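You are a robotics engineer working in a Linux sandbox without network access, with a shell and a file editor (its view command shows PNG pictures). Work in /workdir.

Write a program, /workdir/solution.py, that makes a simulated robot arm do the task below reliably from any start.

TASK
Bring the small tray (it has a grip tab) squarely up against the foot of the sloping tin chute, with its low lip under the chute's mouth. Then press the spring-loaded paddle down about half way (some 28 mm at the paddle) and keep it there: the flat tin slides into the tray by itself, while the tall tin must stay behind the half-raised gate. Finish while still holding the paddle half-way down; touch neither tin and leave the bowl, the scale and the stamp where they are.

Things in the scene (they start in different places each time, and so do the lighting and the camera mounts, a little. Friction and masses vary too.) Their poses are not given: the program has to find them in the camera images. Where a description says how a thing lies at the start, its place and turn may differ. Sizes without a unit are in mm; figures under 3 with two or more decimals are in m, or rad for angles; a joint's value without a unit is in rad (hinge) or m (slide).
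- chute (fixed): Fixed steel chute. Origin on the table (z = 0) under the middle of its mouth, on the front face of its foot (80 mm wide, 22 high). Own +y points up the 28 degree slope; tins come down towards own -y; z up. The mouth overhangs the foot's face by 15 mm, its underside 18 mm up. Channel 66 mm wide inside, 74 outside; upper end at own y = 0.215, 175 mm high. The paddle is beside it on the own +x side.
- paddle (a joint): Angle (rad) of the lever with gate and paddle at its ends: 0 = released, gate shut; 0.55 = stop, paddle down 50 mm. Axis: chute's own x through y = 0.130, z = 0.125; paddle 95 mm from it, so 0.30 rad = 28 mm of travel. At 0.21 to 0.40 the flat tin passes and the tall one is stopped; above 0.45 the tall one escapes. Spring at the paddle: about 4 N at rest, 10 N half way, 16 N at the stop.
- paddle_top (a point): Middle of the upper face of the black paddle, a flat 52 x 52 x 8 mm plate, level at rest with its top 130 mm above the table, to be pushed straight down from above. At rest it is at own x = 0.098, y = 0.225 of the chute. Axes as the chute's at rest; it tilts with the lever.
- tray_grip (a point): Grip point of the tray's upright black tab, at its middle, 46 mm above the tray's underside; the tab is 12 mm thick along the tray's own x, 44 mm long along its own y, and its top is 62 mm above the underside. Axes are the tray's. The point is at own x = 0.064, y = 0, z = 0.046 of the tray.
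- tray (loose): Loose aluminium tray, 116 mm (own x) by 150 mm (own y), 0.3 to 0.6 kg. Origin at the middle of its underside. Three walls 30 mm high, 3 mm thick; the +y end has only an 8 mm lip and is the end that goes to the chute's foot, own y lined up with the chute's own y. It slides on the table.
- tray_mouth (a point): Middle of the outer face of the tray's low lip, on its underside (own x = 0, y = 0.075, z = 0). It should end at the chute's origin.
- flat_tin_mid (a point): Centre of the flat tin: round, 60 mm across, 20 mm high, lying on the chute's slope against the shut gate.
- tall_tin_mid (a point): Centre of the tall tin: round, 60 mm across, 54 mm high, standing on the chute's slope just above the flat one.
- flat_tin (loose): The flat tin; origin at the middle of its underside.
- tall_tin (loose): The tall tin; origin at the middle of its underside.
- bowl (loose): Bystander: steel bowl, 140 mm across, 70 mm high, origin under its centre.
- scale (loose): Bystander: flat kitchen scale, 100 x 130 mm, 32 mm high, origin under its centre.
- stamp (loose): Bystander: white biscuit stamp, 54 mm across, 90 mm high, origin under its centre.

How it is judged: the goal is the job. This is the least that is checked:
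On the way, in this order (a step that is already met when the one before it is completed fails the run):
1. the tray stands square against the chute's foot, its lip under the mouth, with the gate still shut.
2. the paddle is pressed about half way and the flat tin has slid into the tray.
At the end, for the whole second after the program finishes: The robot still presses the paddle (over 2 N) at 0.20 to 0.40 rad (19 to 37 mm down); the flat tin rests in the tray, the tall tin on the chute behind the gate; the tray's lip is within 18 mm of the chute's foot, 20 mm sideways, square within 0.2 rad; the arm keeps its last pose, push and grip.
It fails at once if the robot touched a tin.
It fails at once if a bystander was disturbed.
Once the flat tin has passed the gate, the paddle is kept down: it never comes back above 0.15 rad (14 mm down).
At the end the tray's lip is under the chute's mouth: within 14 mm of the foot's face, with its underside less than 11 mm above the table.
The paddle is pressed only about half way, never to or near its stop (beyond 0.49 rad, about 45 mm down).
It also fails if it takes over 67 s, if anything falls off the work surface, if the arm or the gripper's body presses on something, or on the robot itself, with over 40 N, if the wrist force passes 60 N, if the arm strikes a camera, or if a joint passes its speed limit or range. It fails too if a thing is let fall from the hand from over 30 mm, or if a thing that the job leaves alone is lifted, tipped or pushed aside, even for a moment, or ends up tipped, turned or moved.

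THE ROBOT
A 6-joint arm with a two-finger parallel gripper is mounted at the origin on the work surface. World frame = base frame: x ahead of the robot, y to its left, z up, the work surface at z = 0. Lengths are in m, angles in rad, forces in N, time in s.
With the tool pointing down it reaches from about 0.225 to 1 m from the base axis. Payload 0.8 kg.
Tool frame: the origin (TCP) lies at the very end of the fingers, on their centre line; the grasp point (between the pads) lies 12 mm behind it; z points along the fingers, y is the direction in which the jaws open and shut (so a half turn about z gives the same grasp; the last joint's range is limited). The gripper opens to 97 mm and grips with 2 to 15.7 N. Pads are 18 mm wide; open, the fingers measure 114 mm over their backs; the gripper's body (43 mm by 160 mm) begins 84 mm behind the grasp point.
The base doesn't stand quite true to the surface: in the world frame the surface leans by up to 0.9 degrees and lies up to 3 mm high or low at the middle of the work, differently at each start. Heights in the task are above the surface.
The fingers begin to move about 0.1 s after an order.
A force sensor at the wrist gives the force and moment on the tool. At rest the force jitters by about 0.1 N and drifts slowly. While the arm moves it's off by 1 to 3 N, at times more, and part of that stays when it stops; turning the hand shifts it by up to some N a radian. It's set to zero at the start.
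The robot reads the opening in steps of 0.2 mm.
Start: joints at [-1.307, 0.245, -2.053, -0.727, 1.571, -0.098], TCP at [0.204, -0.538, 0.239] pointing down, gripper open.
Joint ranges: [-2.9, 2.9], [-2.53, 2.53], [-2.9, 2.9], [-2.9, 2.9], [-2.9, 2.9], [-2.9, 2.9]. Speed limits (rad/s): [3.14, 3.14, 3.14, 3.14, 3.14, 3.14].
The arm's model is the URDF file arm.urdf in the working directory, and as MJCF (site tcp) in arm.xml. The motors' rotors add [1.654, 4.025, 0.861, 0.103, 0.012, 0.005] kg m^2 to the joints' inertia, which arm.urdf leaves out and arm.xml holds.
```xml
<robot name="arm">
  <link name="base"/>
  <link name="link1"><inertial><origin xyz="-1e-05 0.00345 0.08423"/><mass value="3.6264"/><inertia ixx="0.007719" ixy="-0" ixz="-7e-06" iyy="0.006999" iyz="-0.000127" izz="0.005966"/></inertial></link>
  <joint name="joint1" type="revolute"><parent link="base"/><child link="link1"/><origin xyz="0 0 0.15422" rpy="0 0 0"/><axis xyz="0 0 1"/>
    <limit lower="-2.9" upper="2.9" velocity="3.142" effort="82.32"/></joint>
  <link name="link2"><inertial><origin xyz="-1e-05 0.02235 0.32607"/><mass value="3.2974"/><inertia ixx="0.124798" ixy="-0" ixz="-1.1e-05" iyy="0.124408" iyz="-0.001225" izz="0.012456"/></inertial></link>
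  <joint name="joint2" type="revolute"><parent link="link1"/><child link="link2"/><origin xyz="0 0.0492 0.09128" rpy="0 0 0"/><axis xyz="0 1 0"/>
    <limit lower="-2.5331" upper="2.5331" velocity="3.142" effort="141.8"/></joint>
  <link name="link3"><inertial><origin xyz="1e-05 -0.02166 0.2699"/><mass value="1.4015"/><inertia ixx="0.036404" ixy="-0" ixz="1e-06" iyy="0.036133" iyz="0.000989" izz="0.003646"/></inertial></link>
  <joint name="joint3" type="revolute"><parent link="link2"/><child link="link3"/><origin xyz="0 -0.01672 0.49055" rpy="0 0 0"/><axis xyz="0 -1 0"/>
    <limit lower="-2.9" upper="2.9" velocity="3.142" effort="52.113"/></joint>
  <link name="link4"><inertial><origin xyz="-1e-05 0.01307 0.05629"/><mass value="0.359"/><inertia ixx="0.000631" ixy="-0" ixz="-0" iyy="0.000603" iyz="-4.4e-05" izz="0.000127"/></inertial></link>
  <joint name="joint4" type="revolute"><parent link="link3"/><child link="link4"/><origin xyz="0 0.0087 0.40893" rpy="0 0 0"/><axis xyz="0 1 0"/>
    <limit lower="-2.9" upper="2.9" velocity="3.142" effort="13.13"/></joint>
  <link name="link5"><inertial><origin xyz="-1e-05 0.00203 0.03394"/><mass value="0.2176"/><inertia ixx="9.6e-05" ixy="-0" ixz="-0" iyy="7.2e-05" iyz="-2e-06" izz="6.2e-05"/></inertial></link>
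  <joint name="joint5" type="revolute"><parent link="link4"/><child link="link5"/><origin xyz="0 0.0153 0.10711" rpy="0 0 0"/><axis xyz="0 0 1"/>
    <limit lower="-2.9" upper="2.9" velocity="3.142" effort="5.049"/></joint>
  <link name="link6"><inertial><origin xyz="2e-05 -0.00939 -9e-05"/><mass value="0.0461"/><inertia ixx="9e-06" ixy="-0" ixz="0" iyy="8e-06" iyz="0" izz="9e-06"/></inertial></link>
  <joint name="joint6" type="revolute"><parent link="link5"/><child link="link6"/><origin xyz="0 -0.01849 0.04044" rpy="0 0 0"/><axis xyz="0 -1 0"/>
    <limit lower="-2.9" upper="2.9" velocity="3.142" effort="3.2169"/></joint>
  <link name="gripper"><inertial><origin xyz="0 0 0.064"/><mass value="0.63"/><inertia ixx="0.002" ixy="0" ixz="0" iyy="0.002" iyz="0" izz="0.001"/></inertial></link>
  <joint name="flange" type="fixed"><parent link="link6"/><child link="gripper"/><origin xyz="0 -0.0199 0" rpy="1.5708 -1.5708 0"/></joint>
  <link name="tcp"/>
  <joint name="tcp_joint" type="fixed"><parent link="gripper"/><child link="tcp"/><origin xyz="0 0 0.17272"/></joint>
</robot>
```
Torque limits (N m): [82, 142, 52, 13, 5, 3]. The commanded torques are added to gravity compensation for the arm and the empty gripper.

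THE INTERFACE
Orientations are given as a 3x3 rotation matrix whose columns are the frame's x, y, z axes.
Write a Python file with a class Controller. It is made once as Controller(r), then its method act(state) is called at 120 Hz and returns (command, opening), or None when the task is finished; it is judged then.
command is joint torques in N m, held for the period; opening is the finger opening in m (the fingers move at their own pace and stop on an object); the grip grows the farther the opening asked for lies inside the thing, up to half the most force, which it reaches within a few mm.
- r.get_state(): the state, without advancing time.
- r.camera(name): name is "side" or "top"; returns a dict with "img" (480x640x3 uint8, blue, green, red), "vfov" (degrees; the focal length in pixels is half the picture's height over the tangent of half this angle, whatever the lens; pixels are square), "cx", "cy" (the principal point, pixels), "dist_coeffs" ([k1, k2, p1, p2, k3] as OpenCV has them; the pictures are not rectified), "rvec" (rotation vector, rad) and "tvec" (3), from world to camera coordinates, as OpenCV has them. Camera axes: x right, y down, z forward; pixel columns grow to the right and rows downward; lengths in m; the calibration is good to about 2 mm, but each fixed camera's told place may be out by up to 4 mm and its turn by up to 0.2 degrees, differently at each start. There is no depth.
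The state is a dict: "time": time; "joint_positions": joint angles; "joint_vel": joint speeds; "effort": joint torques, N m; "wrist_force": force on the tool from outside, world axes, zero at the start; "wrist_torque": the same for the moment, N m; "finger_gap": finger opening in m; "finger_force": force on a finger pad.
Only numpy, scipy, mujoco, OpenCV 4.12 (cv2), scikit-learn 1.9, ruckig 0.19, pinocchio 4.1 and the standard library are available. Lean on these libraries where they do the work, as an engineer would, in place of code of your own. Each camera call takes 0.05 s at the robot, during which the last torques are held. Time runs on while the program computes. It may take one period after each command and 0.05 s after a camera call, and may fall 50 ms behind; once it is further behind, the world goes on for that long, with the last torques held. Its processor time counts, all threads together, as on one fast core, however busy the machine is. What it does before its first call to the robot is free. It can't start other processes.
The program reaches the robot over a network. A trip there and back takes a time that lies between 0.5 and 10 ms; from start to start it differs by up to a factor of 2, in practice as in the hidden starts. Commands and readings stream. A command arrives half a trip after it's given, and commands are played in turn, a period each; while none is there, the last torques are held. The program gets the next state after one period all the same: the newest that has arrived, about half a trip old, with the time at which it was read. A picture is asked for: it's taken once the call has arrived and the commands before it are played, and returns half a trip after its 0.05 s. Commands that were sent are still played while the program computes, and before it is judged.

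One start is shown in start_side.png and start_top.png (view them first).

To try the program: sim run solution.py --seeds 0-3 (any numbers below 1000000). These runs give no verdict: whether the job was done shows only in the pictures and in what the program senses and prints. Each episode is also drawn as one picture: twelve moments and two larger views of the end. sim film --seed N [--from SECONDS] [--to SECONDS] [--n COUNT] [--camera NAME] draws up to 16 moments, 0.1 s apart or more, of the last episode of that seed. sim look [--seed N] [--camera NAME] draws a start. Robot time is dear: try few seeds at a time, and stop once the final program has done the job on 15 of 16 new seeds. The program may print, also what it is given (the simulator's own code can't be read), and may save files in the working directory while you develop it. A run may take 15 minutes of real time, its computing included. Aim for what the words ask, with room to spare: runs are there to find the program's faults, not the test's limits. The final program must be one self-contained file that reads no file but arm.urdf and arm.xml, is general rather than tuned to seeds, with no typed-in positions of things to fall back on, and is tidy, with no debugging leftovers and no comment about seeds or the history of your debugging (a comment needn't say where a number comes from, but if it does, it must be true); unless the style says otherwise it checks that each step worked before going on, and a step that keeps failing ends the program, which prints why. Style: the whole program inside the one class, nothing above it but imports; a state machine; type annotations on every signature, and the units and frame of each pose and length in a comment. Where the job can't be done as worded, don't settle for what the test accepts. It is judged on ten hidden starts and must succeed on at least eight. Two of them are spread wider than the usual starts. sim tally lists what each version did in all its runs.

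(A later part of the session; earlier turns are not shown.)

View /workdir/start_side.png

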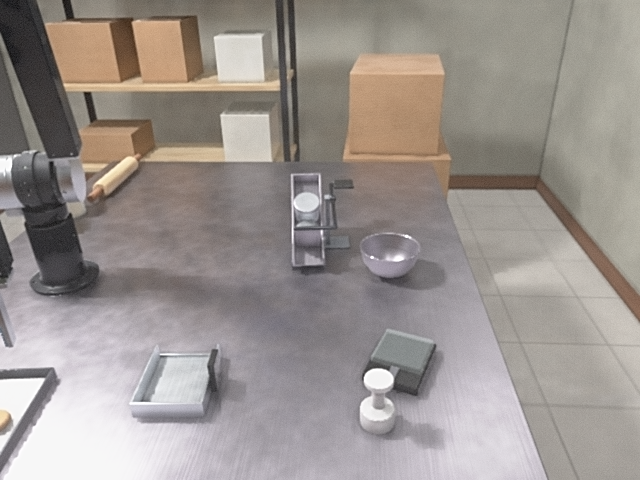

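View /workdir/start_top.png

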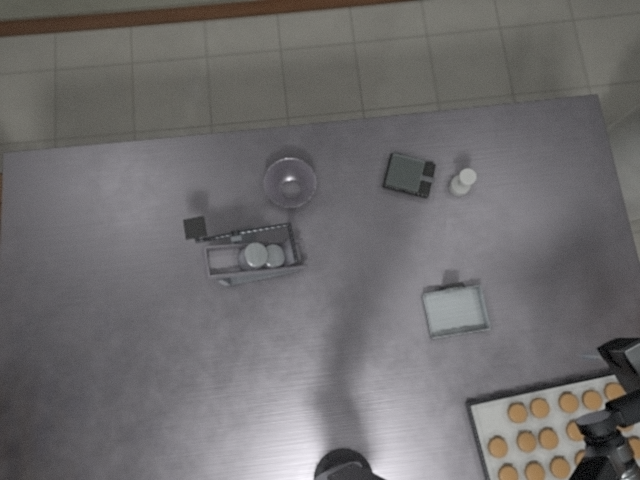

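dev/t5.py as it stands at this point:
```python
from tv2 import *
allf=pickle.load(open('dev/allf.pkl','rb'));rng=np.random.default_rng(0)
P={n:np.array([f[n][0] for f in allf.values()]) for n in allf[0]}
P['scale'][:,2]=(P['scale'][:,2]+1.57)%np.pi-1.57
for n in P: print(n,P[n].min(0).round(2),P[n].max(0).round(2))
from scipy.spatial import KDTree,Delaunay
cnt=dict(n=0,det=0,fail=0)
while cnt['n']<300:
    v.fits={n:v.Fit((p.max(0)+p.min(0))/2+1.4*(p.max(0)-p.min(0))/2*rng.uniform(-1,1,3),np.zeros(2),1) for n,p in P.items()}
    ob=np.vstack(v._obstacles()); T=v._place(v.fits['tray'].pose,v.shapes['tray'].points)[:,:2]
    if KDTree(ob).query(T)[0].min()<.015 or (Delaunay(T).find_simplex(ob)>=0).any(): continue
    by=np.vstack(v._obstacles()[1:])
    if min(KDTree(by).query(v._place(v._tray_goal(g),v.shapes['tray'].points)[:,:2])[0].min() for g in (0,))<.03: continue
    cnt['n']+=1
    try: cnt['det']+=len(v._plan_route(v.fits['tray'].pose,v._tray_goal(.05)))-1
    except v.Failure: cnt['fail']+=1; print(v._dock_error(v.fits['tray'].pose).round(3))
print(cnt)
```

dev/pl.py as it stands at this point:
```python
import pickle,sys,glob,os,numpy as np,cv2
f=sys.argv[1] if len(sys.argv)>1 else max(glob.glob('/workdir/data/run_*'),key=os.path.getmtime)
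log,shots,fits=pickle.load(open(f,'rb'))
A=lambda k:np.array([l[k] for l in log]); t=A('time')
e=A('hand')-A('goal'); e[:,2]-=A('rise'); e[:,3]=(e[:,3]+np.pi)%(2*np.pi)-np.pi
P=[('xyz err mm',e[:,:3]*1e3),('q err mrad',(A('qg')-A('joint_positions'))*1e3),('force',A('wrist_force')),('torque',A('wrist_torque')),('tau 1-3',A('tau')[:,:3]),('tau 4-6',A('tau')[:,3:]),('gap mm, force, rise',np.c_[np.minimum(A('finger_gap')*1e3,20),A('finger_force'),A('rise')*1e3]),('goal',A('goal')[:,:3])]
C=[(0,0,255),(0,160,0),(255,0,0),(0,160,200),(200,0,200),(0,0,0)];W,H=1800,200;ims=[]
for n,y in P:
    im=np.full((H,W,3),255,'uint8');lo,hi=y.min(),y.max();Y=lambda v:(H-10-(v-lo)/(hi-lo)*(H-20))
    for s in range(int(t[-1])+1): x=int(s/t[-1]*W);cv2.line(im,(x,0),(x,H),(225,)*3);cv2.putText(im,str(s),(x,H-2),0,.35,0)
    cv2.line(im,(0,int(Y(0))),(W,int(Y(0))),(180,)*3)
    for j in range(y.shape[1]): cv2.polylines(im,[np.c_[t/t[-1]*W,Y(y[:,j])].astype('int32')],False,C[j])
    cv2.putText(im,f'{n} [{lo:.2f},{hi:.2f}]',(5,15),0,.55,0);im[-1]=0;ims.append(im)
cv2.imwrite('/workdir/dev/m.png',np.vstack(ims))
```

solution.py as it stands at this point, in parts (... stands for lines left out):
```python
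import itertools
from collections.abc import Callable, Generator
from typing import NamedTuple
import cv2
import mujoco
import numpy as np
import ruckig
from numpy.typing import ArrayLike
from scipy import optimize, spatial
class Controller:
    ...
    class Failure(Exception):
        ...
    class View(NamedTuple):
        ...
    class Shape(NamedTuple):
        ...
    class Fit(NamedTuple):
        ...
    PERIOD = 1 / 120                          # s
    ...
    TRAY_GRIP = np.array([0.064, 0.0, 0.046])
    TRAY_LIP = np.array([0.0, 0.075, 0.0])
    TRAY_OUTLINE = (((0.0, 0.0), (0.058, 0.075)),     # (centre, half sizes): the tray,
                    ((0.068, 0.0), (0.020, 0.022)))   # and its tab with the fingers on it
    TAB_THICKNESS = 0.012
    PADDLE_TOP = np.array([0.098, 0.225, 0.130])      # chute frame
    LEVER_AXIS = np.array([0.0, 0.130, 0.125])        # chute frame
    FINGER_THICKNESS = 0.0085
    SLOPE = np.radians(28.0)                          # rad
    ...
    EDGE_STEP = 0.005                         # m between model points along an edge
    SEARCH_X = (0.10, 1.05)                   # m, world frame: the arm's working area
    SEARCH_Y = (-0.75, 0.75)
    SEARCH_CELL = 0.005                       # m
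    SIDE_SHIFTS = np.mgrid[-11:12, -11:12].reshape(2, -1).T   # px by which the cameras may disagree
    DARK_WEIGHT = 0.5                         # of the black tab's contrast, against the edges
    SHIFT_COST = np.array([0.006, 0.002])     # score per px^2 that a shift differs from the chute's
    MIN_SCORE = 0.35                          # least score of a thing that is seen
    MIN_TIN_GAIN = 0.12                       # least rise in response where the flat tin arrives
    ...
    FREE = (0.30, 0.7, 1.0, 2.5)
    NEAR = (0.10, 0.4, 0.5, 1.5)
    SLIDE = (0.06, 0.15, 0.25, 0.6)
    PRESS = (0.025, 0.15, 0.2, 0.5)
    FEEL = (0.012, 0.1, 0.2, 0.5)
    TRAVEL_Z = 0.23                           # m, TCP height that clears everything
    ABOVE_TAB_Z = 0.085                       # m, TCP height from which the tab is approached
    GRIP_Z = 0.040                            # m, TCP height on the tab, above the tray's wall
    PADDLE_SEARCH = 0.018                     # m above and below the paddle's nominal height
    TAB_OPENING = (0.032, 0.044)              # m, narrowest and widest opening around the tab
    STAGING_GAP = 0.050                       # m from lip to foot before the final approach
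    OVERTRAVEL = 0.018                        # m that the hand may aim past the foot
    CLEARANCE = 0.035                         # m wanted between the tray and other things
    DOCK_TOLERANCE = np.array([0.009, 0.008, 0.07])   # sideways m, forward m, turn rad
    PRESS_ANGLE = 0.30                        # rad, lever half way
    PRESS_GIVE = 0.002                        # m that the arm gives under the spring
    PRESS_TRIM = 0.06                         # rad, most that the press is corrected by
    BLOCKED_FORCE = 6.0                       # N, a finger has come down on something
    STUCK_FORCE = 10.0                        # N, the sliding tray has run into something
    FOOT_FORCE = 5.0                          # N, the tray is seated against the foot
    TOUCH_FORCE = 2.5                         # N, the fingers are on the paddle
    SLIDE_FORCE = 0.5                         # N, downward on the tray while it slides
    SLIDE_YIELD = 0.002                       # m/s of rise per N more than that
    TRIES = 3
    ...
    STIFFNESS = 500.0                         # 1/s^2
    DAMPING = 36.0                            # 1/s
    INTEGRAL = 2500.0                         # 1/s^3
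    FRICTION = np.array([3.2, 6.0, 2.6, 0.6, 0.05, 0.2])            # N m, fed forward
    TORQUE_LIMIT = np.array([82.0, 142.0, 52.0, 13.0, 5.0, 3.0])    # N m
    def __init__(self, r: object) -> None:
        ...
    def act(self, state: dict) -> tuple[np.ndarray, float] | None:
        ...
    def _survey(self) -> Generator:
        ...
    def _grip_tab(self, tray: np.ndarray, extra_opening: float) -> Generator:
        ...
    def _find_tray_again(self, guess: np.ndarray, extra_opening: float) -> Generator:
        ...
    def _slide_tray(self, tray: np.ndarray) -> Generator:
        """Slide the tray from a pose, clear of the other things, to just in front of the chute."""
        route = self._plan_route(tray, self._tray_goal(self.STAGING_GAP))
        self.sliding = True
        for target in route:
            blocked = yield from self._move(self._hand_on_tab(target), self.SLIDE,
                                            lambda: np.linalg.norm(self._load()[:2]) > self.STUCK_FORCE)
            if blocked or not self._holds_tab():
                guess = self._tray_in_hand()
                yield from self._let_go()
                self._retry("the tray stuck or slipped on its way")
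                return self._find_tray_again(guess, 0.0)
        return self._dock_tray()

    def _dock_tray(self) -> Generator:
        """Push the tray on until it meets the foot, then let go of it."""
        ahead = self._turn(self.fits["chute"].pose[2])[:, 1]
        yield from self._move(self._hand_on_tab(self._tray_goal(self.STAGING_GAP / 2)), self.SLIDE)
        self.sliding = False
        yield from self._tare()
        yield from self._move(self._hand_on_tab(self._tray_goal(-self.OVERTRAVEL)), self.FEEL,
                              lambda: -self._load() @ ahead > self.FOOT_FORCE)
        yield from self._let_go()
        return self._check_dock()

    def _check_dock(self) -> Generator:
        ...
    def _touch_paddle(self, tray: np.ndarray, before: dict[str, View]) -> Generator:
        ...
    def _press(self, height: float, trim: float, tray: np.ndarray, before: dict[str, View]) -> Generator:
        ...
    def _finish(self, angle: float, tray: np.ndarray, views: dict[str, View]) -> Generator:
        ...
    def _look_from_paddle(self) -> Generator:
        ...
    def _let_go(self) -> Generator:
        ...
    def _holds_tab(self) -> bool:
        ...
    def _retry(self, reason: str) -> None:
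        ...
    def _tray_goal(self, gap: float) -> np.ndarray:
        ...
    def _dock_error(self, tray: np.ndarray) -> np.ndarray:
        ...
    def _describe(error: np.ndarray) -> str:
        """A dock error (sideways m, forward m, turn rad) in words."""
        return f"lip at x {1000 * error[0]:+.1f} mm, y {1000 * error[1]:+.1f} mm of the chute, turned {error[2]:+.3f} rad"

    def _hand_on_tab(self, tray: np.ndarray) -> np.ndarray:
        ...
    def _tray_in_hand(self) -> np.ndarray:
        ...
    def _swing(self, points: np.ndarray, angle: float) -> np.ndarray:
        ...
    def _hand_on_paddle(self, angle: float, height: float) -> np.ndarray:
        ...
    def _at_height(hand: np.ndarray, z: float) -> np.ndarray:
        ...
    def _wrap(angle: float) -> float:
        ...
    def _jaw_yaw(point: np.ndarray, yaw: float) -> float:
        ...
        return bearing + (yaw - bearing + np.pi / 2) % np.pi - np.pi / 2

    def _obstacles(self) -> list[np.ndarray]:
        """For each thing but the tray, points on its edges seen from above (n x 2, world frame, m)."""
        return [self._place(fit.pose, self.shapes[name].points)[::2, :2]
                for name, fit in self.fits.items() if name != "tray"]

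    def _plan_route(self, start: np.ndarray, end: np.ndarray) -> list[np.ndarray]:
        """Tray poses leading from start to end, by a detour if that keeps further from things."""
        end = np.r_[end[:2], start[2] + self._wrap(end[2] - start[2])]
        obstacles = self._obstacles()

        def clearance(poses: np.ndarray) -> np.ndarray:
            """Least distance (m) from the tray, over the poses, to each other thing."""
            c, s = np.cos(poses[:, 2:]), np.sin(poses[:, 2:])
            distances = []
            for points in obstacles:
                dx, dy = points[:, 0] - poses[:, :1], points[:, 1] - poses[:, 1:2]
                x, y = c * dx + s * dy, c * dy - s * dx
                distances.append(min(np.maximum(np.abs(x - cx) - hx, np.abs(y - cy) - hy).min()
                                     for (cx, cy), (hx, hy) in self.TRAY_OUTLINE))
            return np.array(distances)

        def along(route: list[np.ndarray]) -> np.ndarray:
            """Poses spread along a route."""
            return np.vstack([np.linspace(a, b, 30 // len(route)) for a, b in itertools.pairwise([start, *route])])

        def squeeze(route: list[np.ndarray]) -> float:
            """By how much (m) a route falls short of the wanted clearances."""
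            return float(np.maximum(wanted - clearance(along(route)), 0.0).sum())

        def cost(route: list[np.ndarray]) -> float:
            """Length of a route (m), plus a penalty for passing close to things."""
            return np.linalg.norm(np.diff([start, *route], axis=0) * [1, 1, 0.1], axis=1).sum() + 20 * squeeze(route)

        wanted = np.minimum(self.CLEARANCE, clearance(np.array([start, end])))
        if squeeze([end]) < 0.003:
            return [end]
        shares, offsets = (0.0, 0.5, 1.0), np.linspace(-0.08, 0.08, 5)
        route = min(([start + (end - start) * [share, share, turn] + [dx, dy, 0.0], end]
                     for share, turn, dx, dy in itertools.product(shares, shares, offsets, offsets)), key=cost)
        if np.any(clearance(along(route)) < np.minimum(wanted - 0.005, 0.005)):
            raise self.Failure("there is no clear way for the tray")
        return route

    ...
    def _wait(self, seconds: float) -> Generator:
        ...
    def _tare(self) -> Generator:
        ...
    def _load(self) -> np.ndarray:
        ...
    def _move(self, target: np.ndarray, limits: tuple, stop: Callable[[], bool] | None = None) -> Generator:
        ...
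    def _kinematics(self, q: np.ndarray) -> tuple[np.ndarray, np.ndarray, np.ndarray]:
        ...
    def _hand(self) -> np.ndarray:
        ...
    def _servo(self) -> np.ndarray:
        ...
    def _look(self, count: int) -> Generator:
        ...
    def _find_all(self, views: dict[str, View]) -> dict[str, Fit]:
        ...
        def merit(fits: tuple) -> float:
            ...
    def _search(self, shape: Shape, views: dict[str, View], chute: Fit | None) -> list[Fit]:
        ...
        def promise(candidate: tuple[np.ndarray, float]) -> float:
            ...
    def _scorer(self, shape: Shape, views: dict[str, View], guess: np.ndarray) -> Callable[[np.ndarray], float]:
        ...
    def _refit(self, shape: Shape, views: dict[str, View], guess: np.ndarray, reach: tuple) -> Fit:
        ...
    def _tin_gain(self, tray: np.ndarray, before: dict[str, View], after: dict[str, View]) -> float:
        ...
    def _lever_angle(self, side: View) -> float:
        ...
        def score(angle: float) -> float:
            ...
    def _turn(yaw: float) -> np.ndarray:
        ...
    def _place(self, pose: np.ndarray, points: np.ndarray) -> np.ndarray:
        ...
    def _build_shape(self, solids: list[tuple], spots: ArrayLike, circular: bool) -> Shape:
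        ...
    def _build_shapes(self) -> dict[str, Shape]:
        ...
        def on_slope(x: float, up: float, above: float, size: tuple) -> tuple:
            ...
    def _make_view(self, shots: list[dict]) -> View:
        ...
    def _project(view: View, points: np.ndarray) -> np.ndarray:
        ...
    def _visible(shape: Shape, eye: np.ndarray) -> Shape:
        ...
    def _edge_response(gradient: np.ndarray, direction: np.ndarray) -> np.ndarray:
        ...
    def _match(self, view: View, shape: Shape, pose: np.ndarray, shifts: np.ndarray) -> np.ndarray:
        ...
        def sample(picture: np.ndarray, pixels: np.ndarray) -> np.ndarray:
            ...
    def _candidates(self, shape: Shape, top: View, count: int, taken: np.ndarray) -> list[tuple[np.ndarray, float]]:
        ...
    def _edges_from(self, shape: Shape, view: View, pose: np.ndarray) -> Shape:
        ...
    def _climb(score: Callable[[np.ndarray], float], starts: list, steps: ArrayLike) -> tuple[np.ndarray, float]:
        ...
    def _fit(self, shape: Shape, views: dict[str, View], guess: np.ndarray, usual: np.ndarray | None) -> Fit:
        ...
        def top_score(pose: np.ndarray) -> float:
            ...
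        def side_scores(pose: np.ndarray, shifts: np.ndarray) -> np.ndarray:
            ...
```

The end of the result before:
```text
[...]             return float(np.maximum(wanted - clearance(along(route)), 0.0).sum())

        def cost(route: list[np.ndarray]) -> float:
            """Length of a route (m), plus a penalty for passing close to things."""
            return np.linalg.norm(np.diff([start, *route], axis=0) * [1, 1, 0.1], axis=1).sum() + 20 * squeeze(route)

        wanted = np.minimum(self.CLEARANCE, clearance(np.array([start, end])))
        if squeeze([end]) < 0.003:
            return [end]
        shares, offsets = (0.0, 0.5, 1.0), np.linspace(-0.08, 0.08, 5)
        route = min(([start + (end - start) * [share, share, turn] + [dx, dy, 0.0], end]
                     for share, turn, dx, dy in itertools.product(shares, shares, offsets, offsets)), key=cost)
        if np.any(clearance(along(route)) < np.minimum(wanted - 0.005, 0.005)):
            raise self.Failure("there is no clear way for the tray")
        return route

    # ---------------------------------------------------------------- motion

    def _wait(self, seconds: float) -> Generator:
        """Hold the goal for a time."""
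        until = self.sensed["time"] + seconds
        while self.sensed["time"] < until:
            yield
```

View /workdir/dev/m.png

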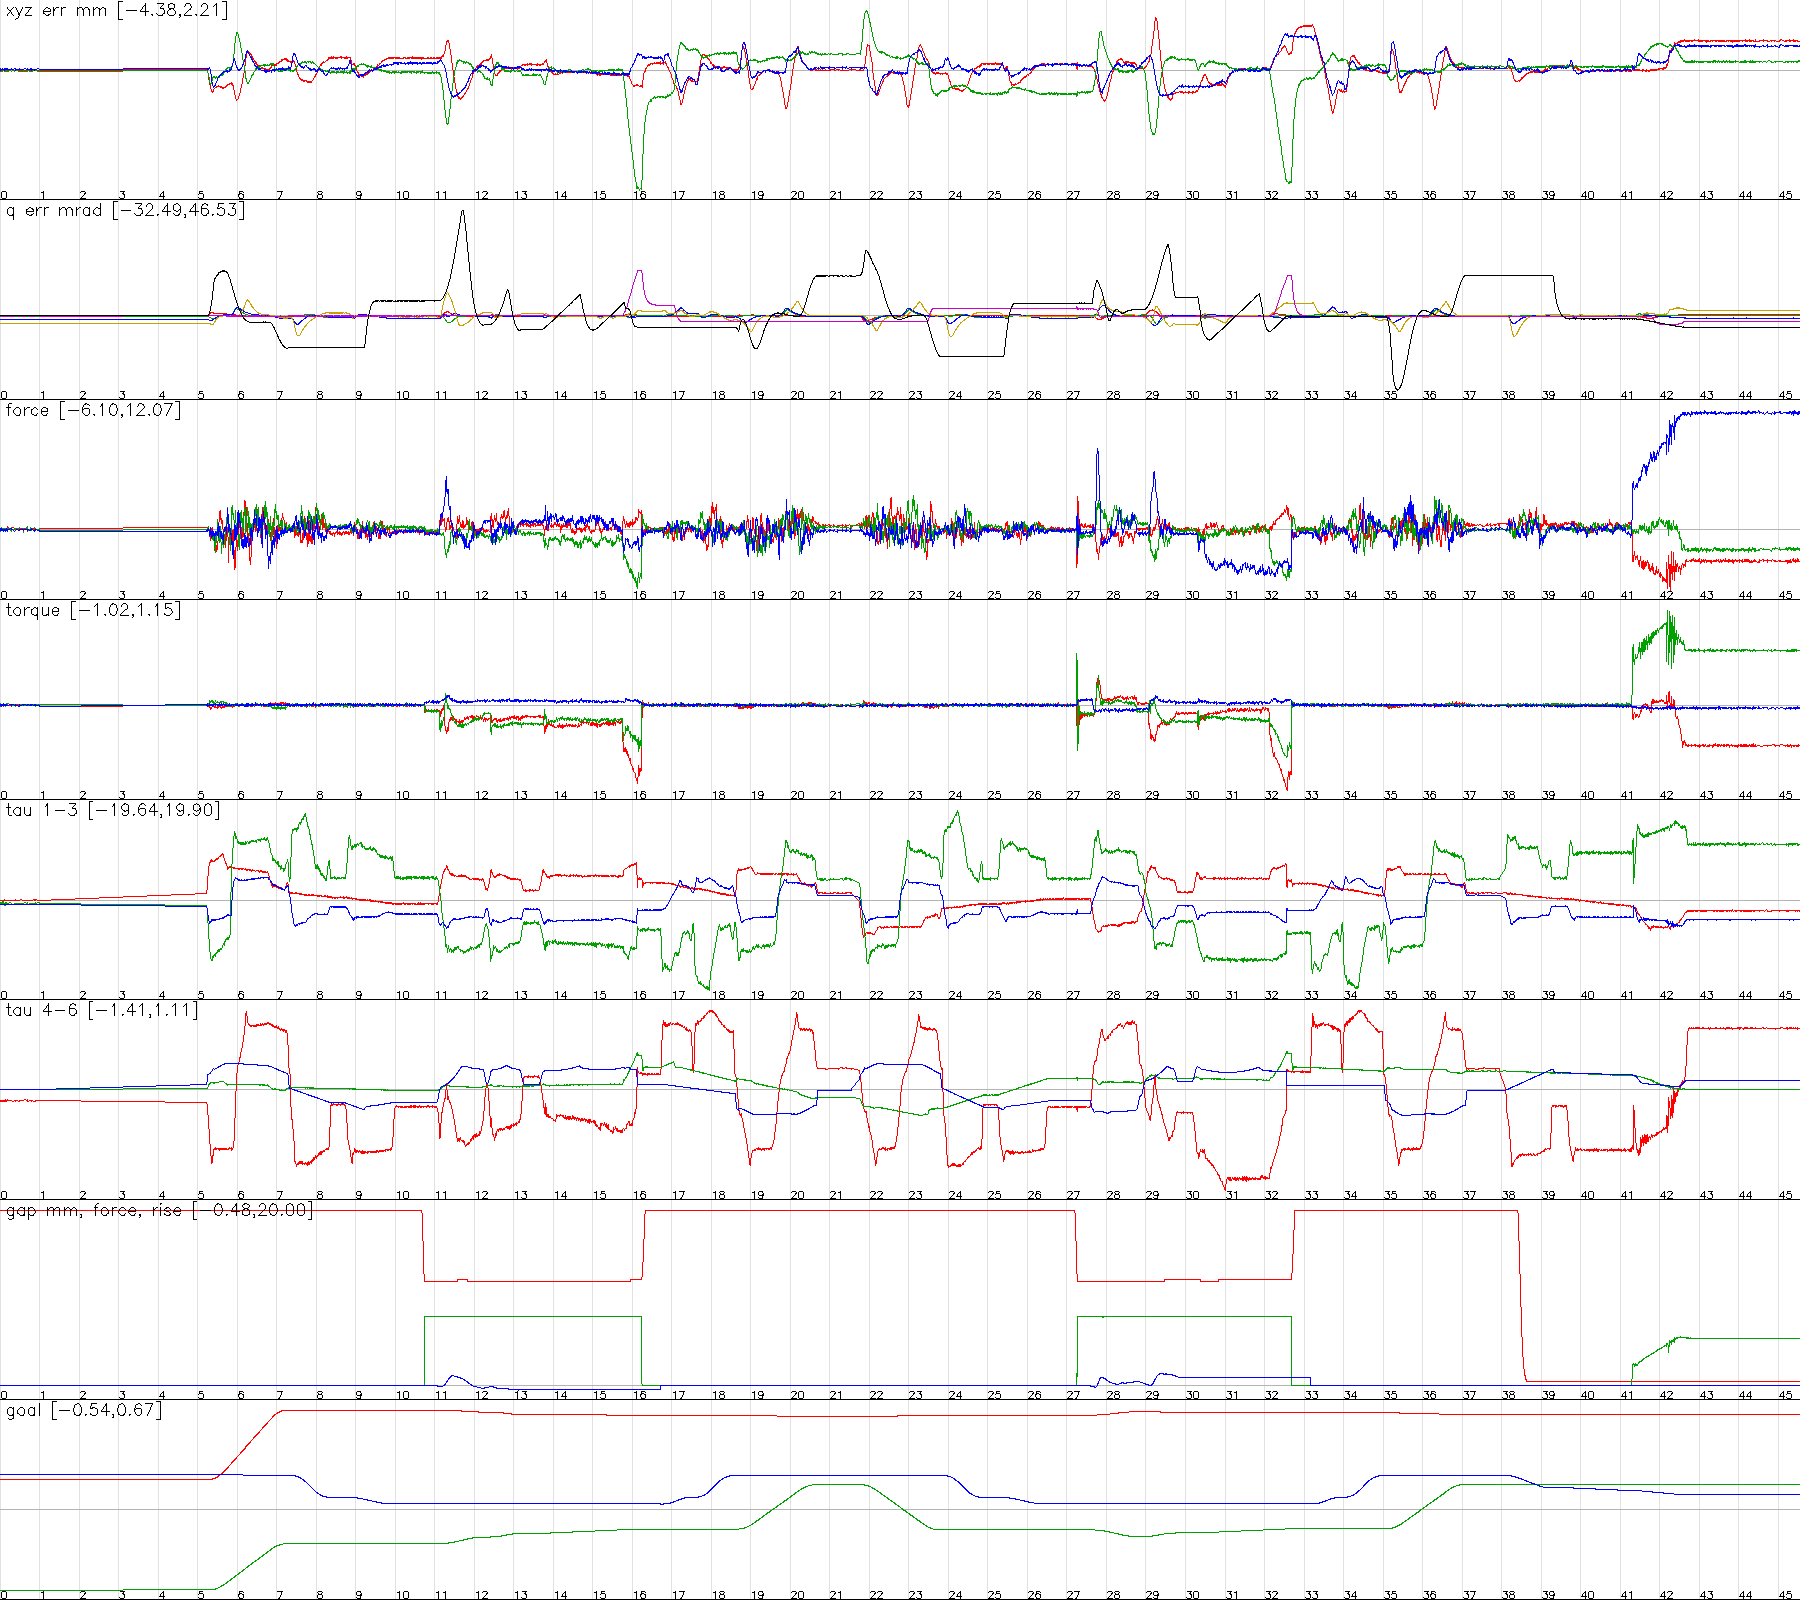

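```bash
cd /workdir; python - <<'E'
s=open('solution.py').read()
def rep(a,b):
    global s
    assert s.count(a)==1,a
    s=s.replace(a,b)
rep("    STAGING_GAP = 0.050                       # m from lip to foot before the final approach\n",
"    STAGING_GAPS = (0.050, 0.042, 0.034)      # m from lip to foot, to line the tray up at\n    CREEP_GAP = 0.025                         # m from lip to foot, where the slow push begins\n")
rep("self.STAGING_GAP / 2","self.CREEP_GAP")
rep("self._plan_route(tray, self._tray_goal(self.STAGING_GAP))","self._plan_route(tray, self._staging_pose())")
i=s.index("    def _plan_route");j=s.index("        def along(")
s=s[:i]+'''    def _clearance(self, poses: np.ndarray) -> np.ndarray:
        """Least distance (m) from the tray, over n x 3 poses, to each other thing."""
        c, s = np.cos(poses[:, 2:]), np.sin(poses[:, 2:])
        distances = []
        for points in self._obstacles():
            dx, dy = points[:, 0] - poses[:, :1], points[:, 1] - poses[:, 1:2]
            x, y = c * dx + s * dy, c * dy - s * dx
            distances.append(min(np.maximum(np.abs(x - cx) - hx, np.abs(y - cy) - hy).min()
                                 for (cx, cy), (hx, hy) in self.TRAY_OUTLINE))
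        return np.array(distances)

    def _staging_pose(self) -> np.ndarray:
        """The roomiest of the tray poses lined up in front of the chute."""
        pose = max(map(self._tray_goal, self.STAGING_GAPS), key=lambda pose: self._clearance(pose[None]).min())
        if self._clearance(pose[None]).min() < 0.0:
            raise self.Failure("there is no room for the tray in front of the chute")
        return pose

    def _plan_route(self, start: np.ndarray, end: np.ndarray) -> list[np.ndarray]:
        """Tray poses leading from start to end, by a detour if that keeps further from things."""
        end = np.r_[end[:2], start[2] + self._wrap(end[2] - start[2])]

'''+s[j:]
s=s.replace("- clearance(along","- self._clearance(along").replace(", clearance(np.array",", self._clearance(np.array").replace("any(clearance(","any(self._clearance(")
rep('''        return f"lip at x {1000 * error[0]:+.1f} mm, y {1000 * error[1]:+.1f} mm of the chute, turned {error[2]:+.3f} rad"''',
'''        x, y = 1000 * error[:2]
        return f"lip at x {x:+.1f} mm, y {y:+.1f} mm of the chute, turned {error[2]:+.3f} rad"''')
open('solution.py','w').write(s)
E
sed -i 's/v._tray_goal(.05)/v._staging_pose()/' dev/t5.py; python dev/t5.py | tail -5; awk 'length>120{print FNR}' solution.py; sim run solution.py --seeds 100-107
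```

```text
tray [ 0.37 -0.41 -0.38] [ 0.61 -0.18  0.38]
bowl [ 0.73 -0.03  0.  ] [0.83 0.07 0.  ]
scale [ 0.71 -0.26 -0.41] [ 0.79 -0.18  0.51]
stamp [ 0.64 -0.42  0.  ] [ 0.72 -0.32  0.  ]
{'n': 300, 'det': 36, 'fail': 0}
seed 100: ran (33.33 s, 4.0 s of it while the program computed)
  peaks (forces smoothed over 0.04 s; joint_speed as a share of its limit): {'wrist_N': 16.33, 'joint_speed': 0.36}
  printed:
    Tray docked: lip at x -0.4 mm, y -0.9 mm of the chute, turned +0.006 rad
    Flat tin in the tray; paddle held at 0.34 rad with 15.6 N; tray lip at x -0.3 mm, y -2.0 mm of the chute, turned +0.006 rad
seed 101: ran (31.33 s, 3.97 s of it while the program computed)
  peaks (forces smoothed over 0.04 s; joint_speed as a share of its limit): {'wrist_N': 13.77, 'joint_speed': 0.51}
  printed:
    Tray docked: lip at x +3.4 mm, y +2.3 mm of the chute, turned -0.034 rad
    Flat tin in the tray; paddle held at 0.30 rad with 13.0 N; tray lip at x -3.8 mm, y -0.2 mm of the chute, turned +0.037 rad
seed 102: ran (30.7 s, 4.35 s of it while the program computed)
  peaks (forces smoothed over 0.04 s; joint_speed as a share of its limit): {'wrist_N': 12.88, 'joint_speed': 0.34}
  printed:
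    Tray docked: lip at x +1.3 mm, y +0.3 mm of the chute, turned +0.005 rad
    Flat tin in the tray; paddle held at 0.29 rad with 12.4 N; tray lip at x +0.6 mm, y -1.9 mm of the chute, turned +0.013 rad
seed 103: ran (32.33 s, 4.01 s of it while the program computed)
  peaks (forces smoothed over 0.04 s; joint_speed as a share of its limit): {'wrist_N': 12.53, 'joint_speed': 0.27}
  printed:
    Tray docked: lip at x -1.5 mm, y +1.3 mm of the chute, turned +0.028 rad
    Flat tin in the tray; paddle held at 0.30 rad with 12.0 N; tray lip at x -2.9 mm, y -2.3 mm of the chute, turned +0.042 rad
seed 104: ran (32.07 s, 4.84 s of it while the program computed)
  peaks (forces smoothed over 0.04 s; joint_speed as a share of its limit): {'wrist_N': 13.53, 'joint_speed': 0.27}
  printed:
    Tray docked: lip at x -8.1 mm, y +3.1 mm of the chute, turned +0.026 rad
    Flat tin in the tray; paddle held at 0.29 rad with 13.0 N; tray lip at x -8.0 mm, y +2.6 mm of the chute, turned +0.024 rad
seed 105: ran (32.12 s, 3.77 s of it while the program computed)
  peaks (forces smoothed over 0.04 s; joint_speed as a share of its limit): {'wrist_N': 12.66, 'joint_speed': 0.39}
  printed:
    Tray docked: lip at x -0.8 mm, y +2.5 mm of the chute, turned +0.033 rad
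    Flat tin in the tray; paddle held at 0.29 rad with 12.3 N; tray lip at x +0.7 mm, y +1.6 mm of the chute, turned +0.020 rad
seed 106: ran (32.19 s, 3.86 s of it while the program computed)
  peaks (forces smoothed over 0.04 s; joint_speed as a share of its limit): {'wrist_N': 14.37, 'joint_speed': 0.36}
  printed:
    Tray docked: lip at x -0.2 mm, y -0.9 mm of the chute, turned +0.042 rad
    Flat tin in the tray; paddle held at 0.33 rad with 13.6 N; tray lip at x -0.2 mm, y -3.3 mm of the chute, turned +0.038 rad
seed 107: ran (32.55 s, 4.13 s of it while the program computed)
  peaks (forces smoothed over 0.04 s; joint_speed as a share of its limit): {'wrist_N': 15.36, 'joint_speed': 0.57}
  printed:
    Tray docked: lip at x +2.2 mm, y +5.5 mm of the chute, turned -0.003 rad
    Flat tin in the tray; paddle held at 0.34 rad with 14.6 N; tray lip at x +2.0 mm, y +0.2 mm of the chute, turned +0.001 rad
seed 100 drawn, picture: /workdir/pics/film_49_100.png
seed 101 drawn, picture: /workdir/pics/film_49_101.png
seed 102 drawn, picture: /workdir/pics/film_49_102.png
seed 103 drawn, picture: /workdir/pics/film_49_103.png
seed 104 drawn, picture: /workdir/pics/film_49_104.png
seed 105 drawn, picture: /workdir/pics/film_49_105.png
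seed 106 drawn, picture: /workdir/pics/film_49_106.png
seed 107 drawn, picture: /workdir/pics/film_49_107.png
8 run
```

```bash
cd /workdir; cat > dev/ends.py <<'E'
import cv2,sys,glob,numpy as np
T=[]
for s in sys.argv[1:]:
    im=cv2.imread(sorted(glob.glob(f'/workdir/pics/film_*_{s}.png'))[-1])[675:]
    t=cv2.resize(np.hstack([im[120:340,140:480],im[130:350,800:1060]]),None,fx=1.65,fy=1.65,interpolation=cv2.INTER_CUBIC)
    t=(255*(t/255)**.75).astype('uint8');cv2.putText(t,s,(5,25),0,.8,(0,255,255),2);T.append(t)
cv2.imwrite('/workdir/dev/m.png',np.vstack([np.hstack(T[i:i+2]) for i in range(0,len(T),2)]))
E
python dev/ends.py $(seq 100 107)
```

View /workdir/dev/m.png

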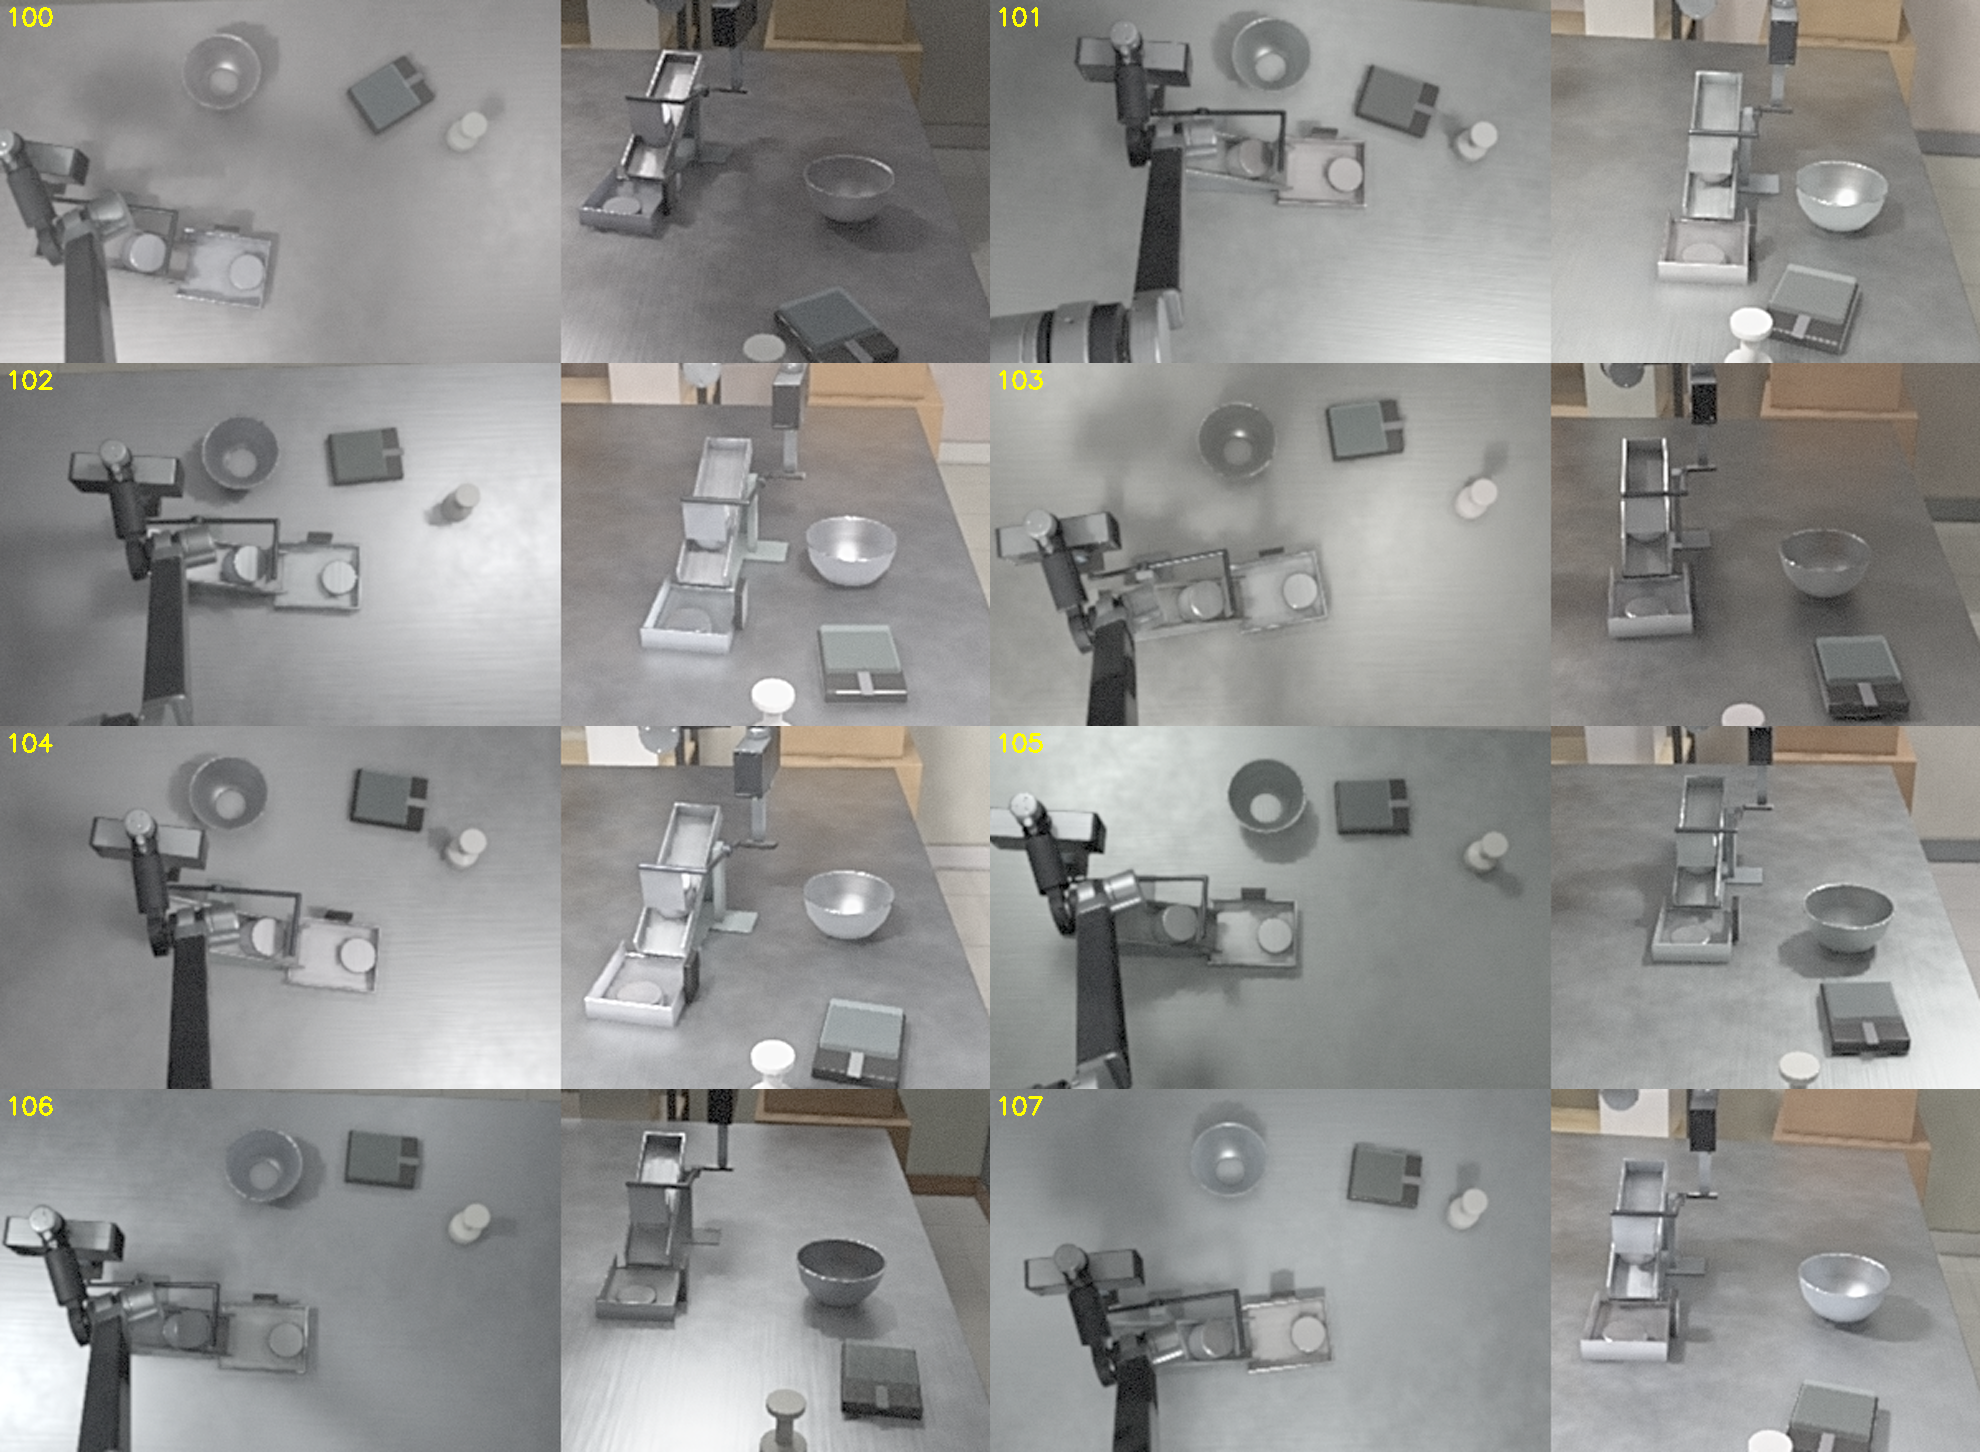

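```bash
cd /workdir; sim run solution.py --seeds 108-115 | grep -v drawn; python dev/ends.py $(seq 108 115)
```

View /workdir/dev/m.png

```text
seed 108: ran (32.47 s, 3.92 s of it while the program computed)
  peaks (forces smoothed over 0.04 s; joint_speed as a share of its limit): {'wrist_N': 13.9, 'joint_speed': 0.37}
  printed:
    Tray docked: lip at x +0.1 mm, y +1.8 mm of the chute, turned -0.005 rad
    Flat tin in the tray; paddle held at 0.31 rad with 13.2 N; tray lip at x +0.2 mm, y +2.0 mm of the chute, turned -0.008 rad
seed 109: ran (32.46 s, 4.39 s of it while the program computed)
  peaks (forces smoothed over 0.04 s; joint_speed as a share of its limit): {'wrist_N': 16.49, 'joint_speed': 0.45}
  printed:
    Tray docked: lip at x -0.7 mm, y -0.6 mm of the chute, turned -0.012 rad
    Flat tin in the tray; paddle held at 0.33 rad with 15.5 N; tray lip at x -0.6 mm, y +0.4 mm of the chute, turned -0.015 rad
seed 110: ran (32.45 s, 3.17 s of it while the program computed)
  peaks (forces smoothed over 0.04 s; joint_speed as a share of its limit): {'wrist_N': 13.28, 'joint_speed': 0.31}
  printed:
    Tray docked: lip at x -3.3 mm, y +3.1 mm of the chute, turned +0.018 rad
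    Flat tin in the tray; paddle held at 0.29 rad with 12.8 N; tray lip at x -3.6 mm, y +3.7 mm of the chute, turned +0.022 rad
seed 111: ran (30.32 s, 3.3 s of it while the program computed)
  peaks (forces smoothed over 0.04 s; joint_speed as a share of its limit): {'wrist_N': 15.3, 'joint_speed': 0.31}
  printed:
    Tray docked: lip at x +1.7 mm, y +5.3 mm of the chute, turned +0.010 rad
    Flat tin in the tray; paddle held at 0.33 rad with 14.0 N; tray lip at x +3.1 mm, y +0.1 mm of the chute, turned -0.000 rad
seed 112: ran (29.97 s, 2.93 s of it while the program computed)
  peaks (forces smoothed over 0.04 s; joint_speed as a share of its limit): {'wrist_N': 12.85, 'joint_speed': 0.31}
  printed:
    Tray docked: lip at x -5.6 mm, y -0.7 mm of the chute, turned +0.023 rad
    Flat tin in the tray; paddle held at 0.30 rad with 12.6 N; tray lip at x -4.7 mm, y -0.4 mm of the chute, turned +0.013 rad
seed 113: ran (30.97 s, 2.92 s of it while the program computed)
  peaks (forces smoothed over 0.04 s; joint_speed as a share of its limit): {'wrist_N': 13.5, 'joint_speed': 0.37}
  printed:
    Tray docked: lip at x +3.4 mm, y +0.8 mm of the chute, turned +0.021 rad
    Flat tin in the tray; paddle held at 0.30 rad with 12.7 N; tray lip at x +3.4 mm, y +0.8 mm of the chute, turned +0.021 rad
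seed 114: ran (11.11 s, 3.28 s of it while the program computed)
  peaks (forces smoothed over 0.04 s; joint_speed as a share of its limit): {'wrist_N': 0.89, 'joint_speed': 0.38}
  printed:
    Stopped at 9.8 s: there is no room for the tray in front of the chute
seed 115: ran (31.67 s, 3.94 s of it while the program computed)
  peaks (forces smoothed over 0.04 s; joint_speed as a share of its limit): {'wrist_N': 13.94, 'joint_speed': 0.53}
  printed:
    Tray docked: lip at x -0.6 mm, y +0.3 mm of the chute, turned +0.006 rad
    Flat tin in the tray; paddle held at 0.30 rad with 13.2 N; tray lip at x -0.7 mm, y +0.8 mm of the chute, turned +0.005 rad
8 run
```

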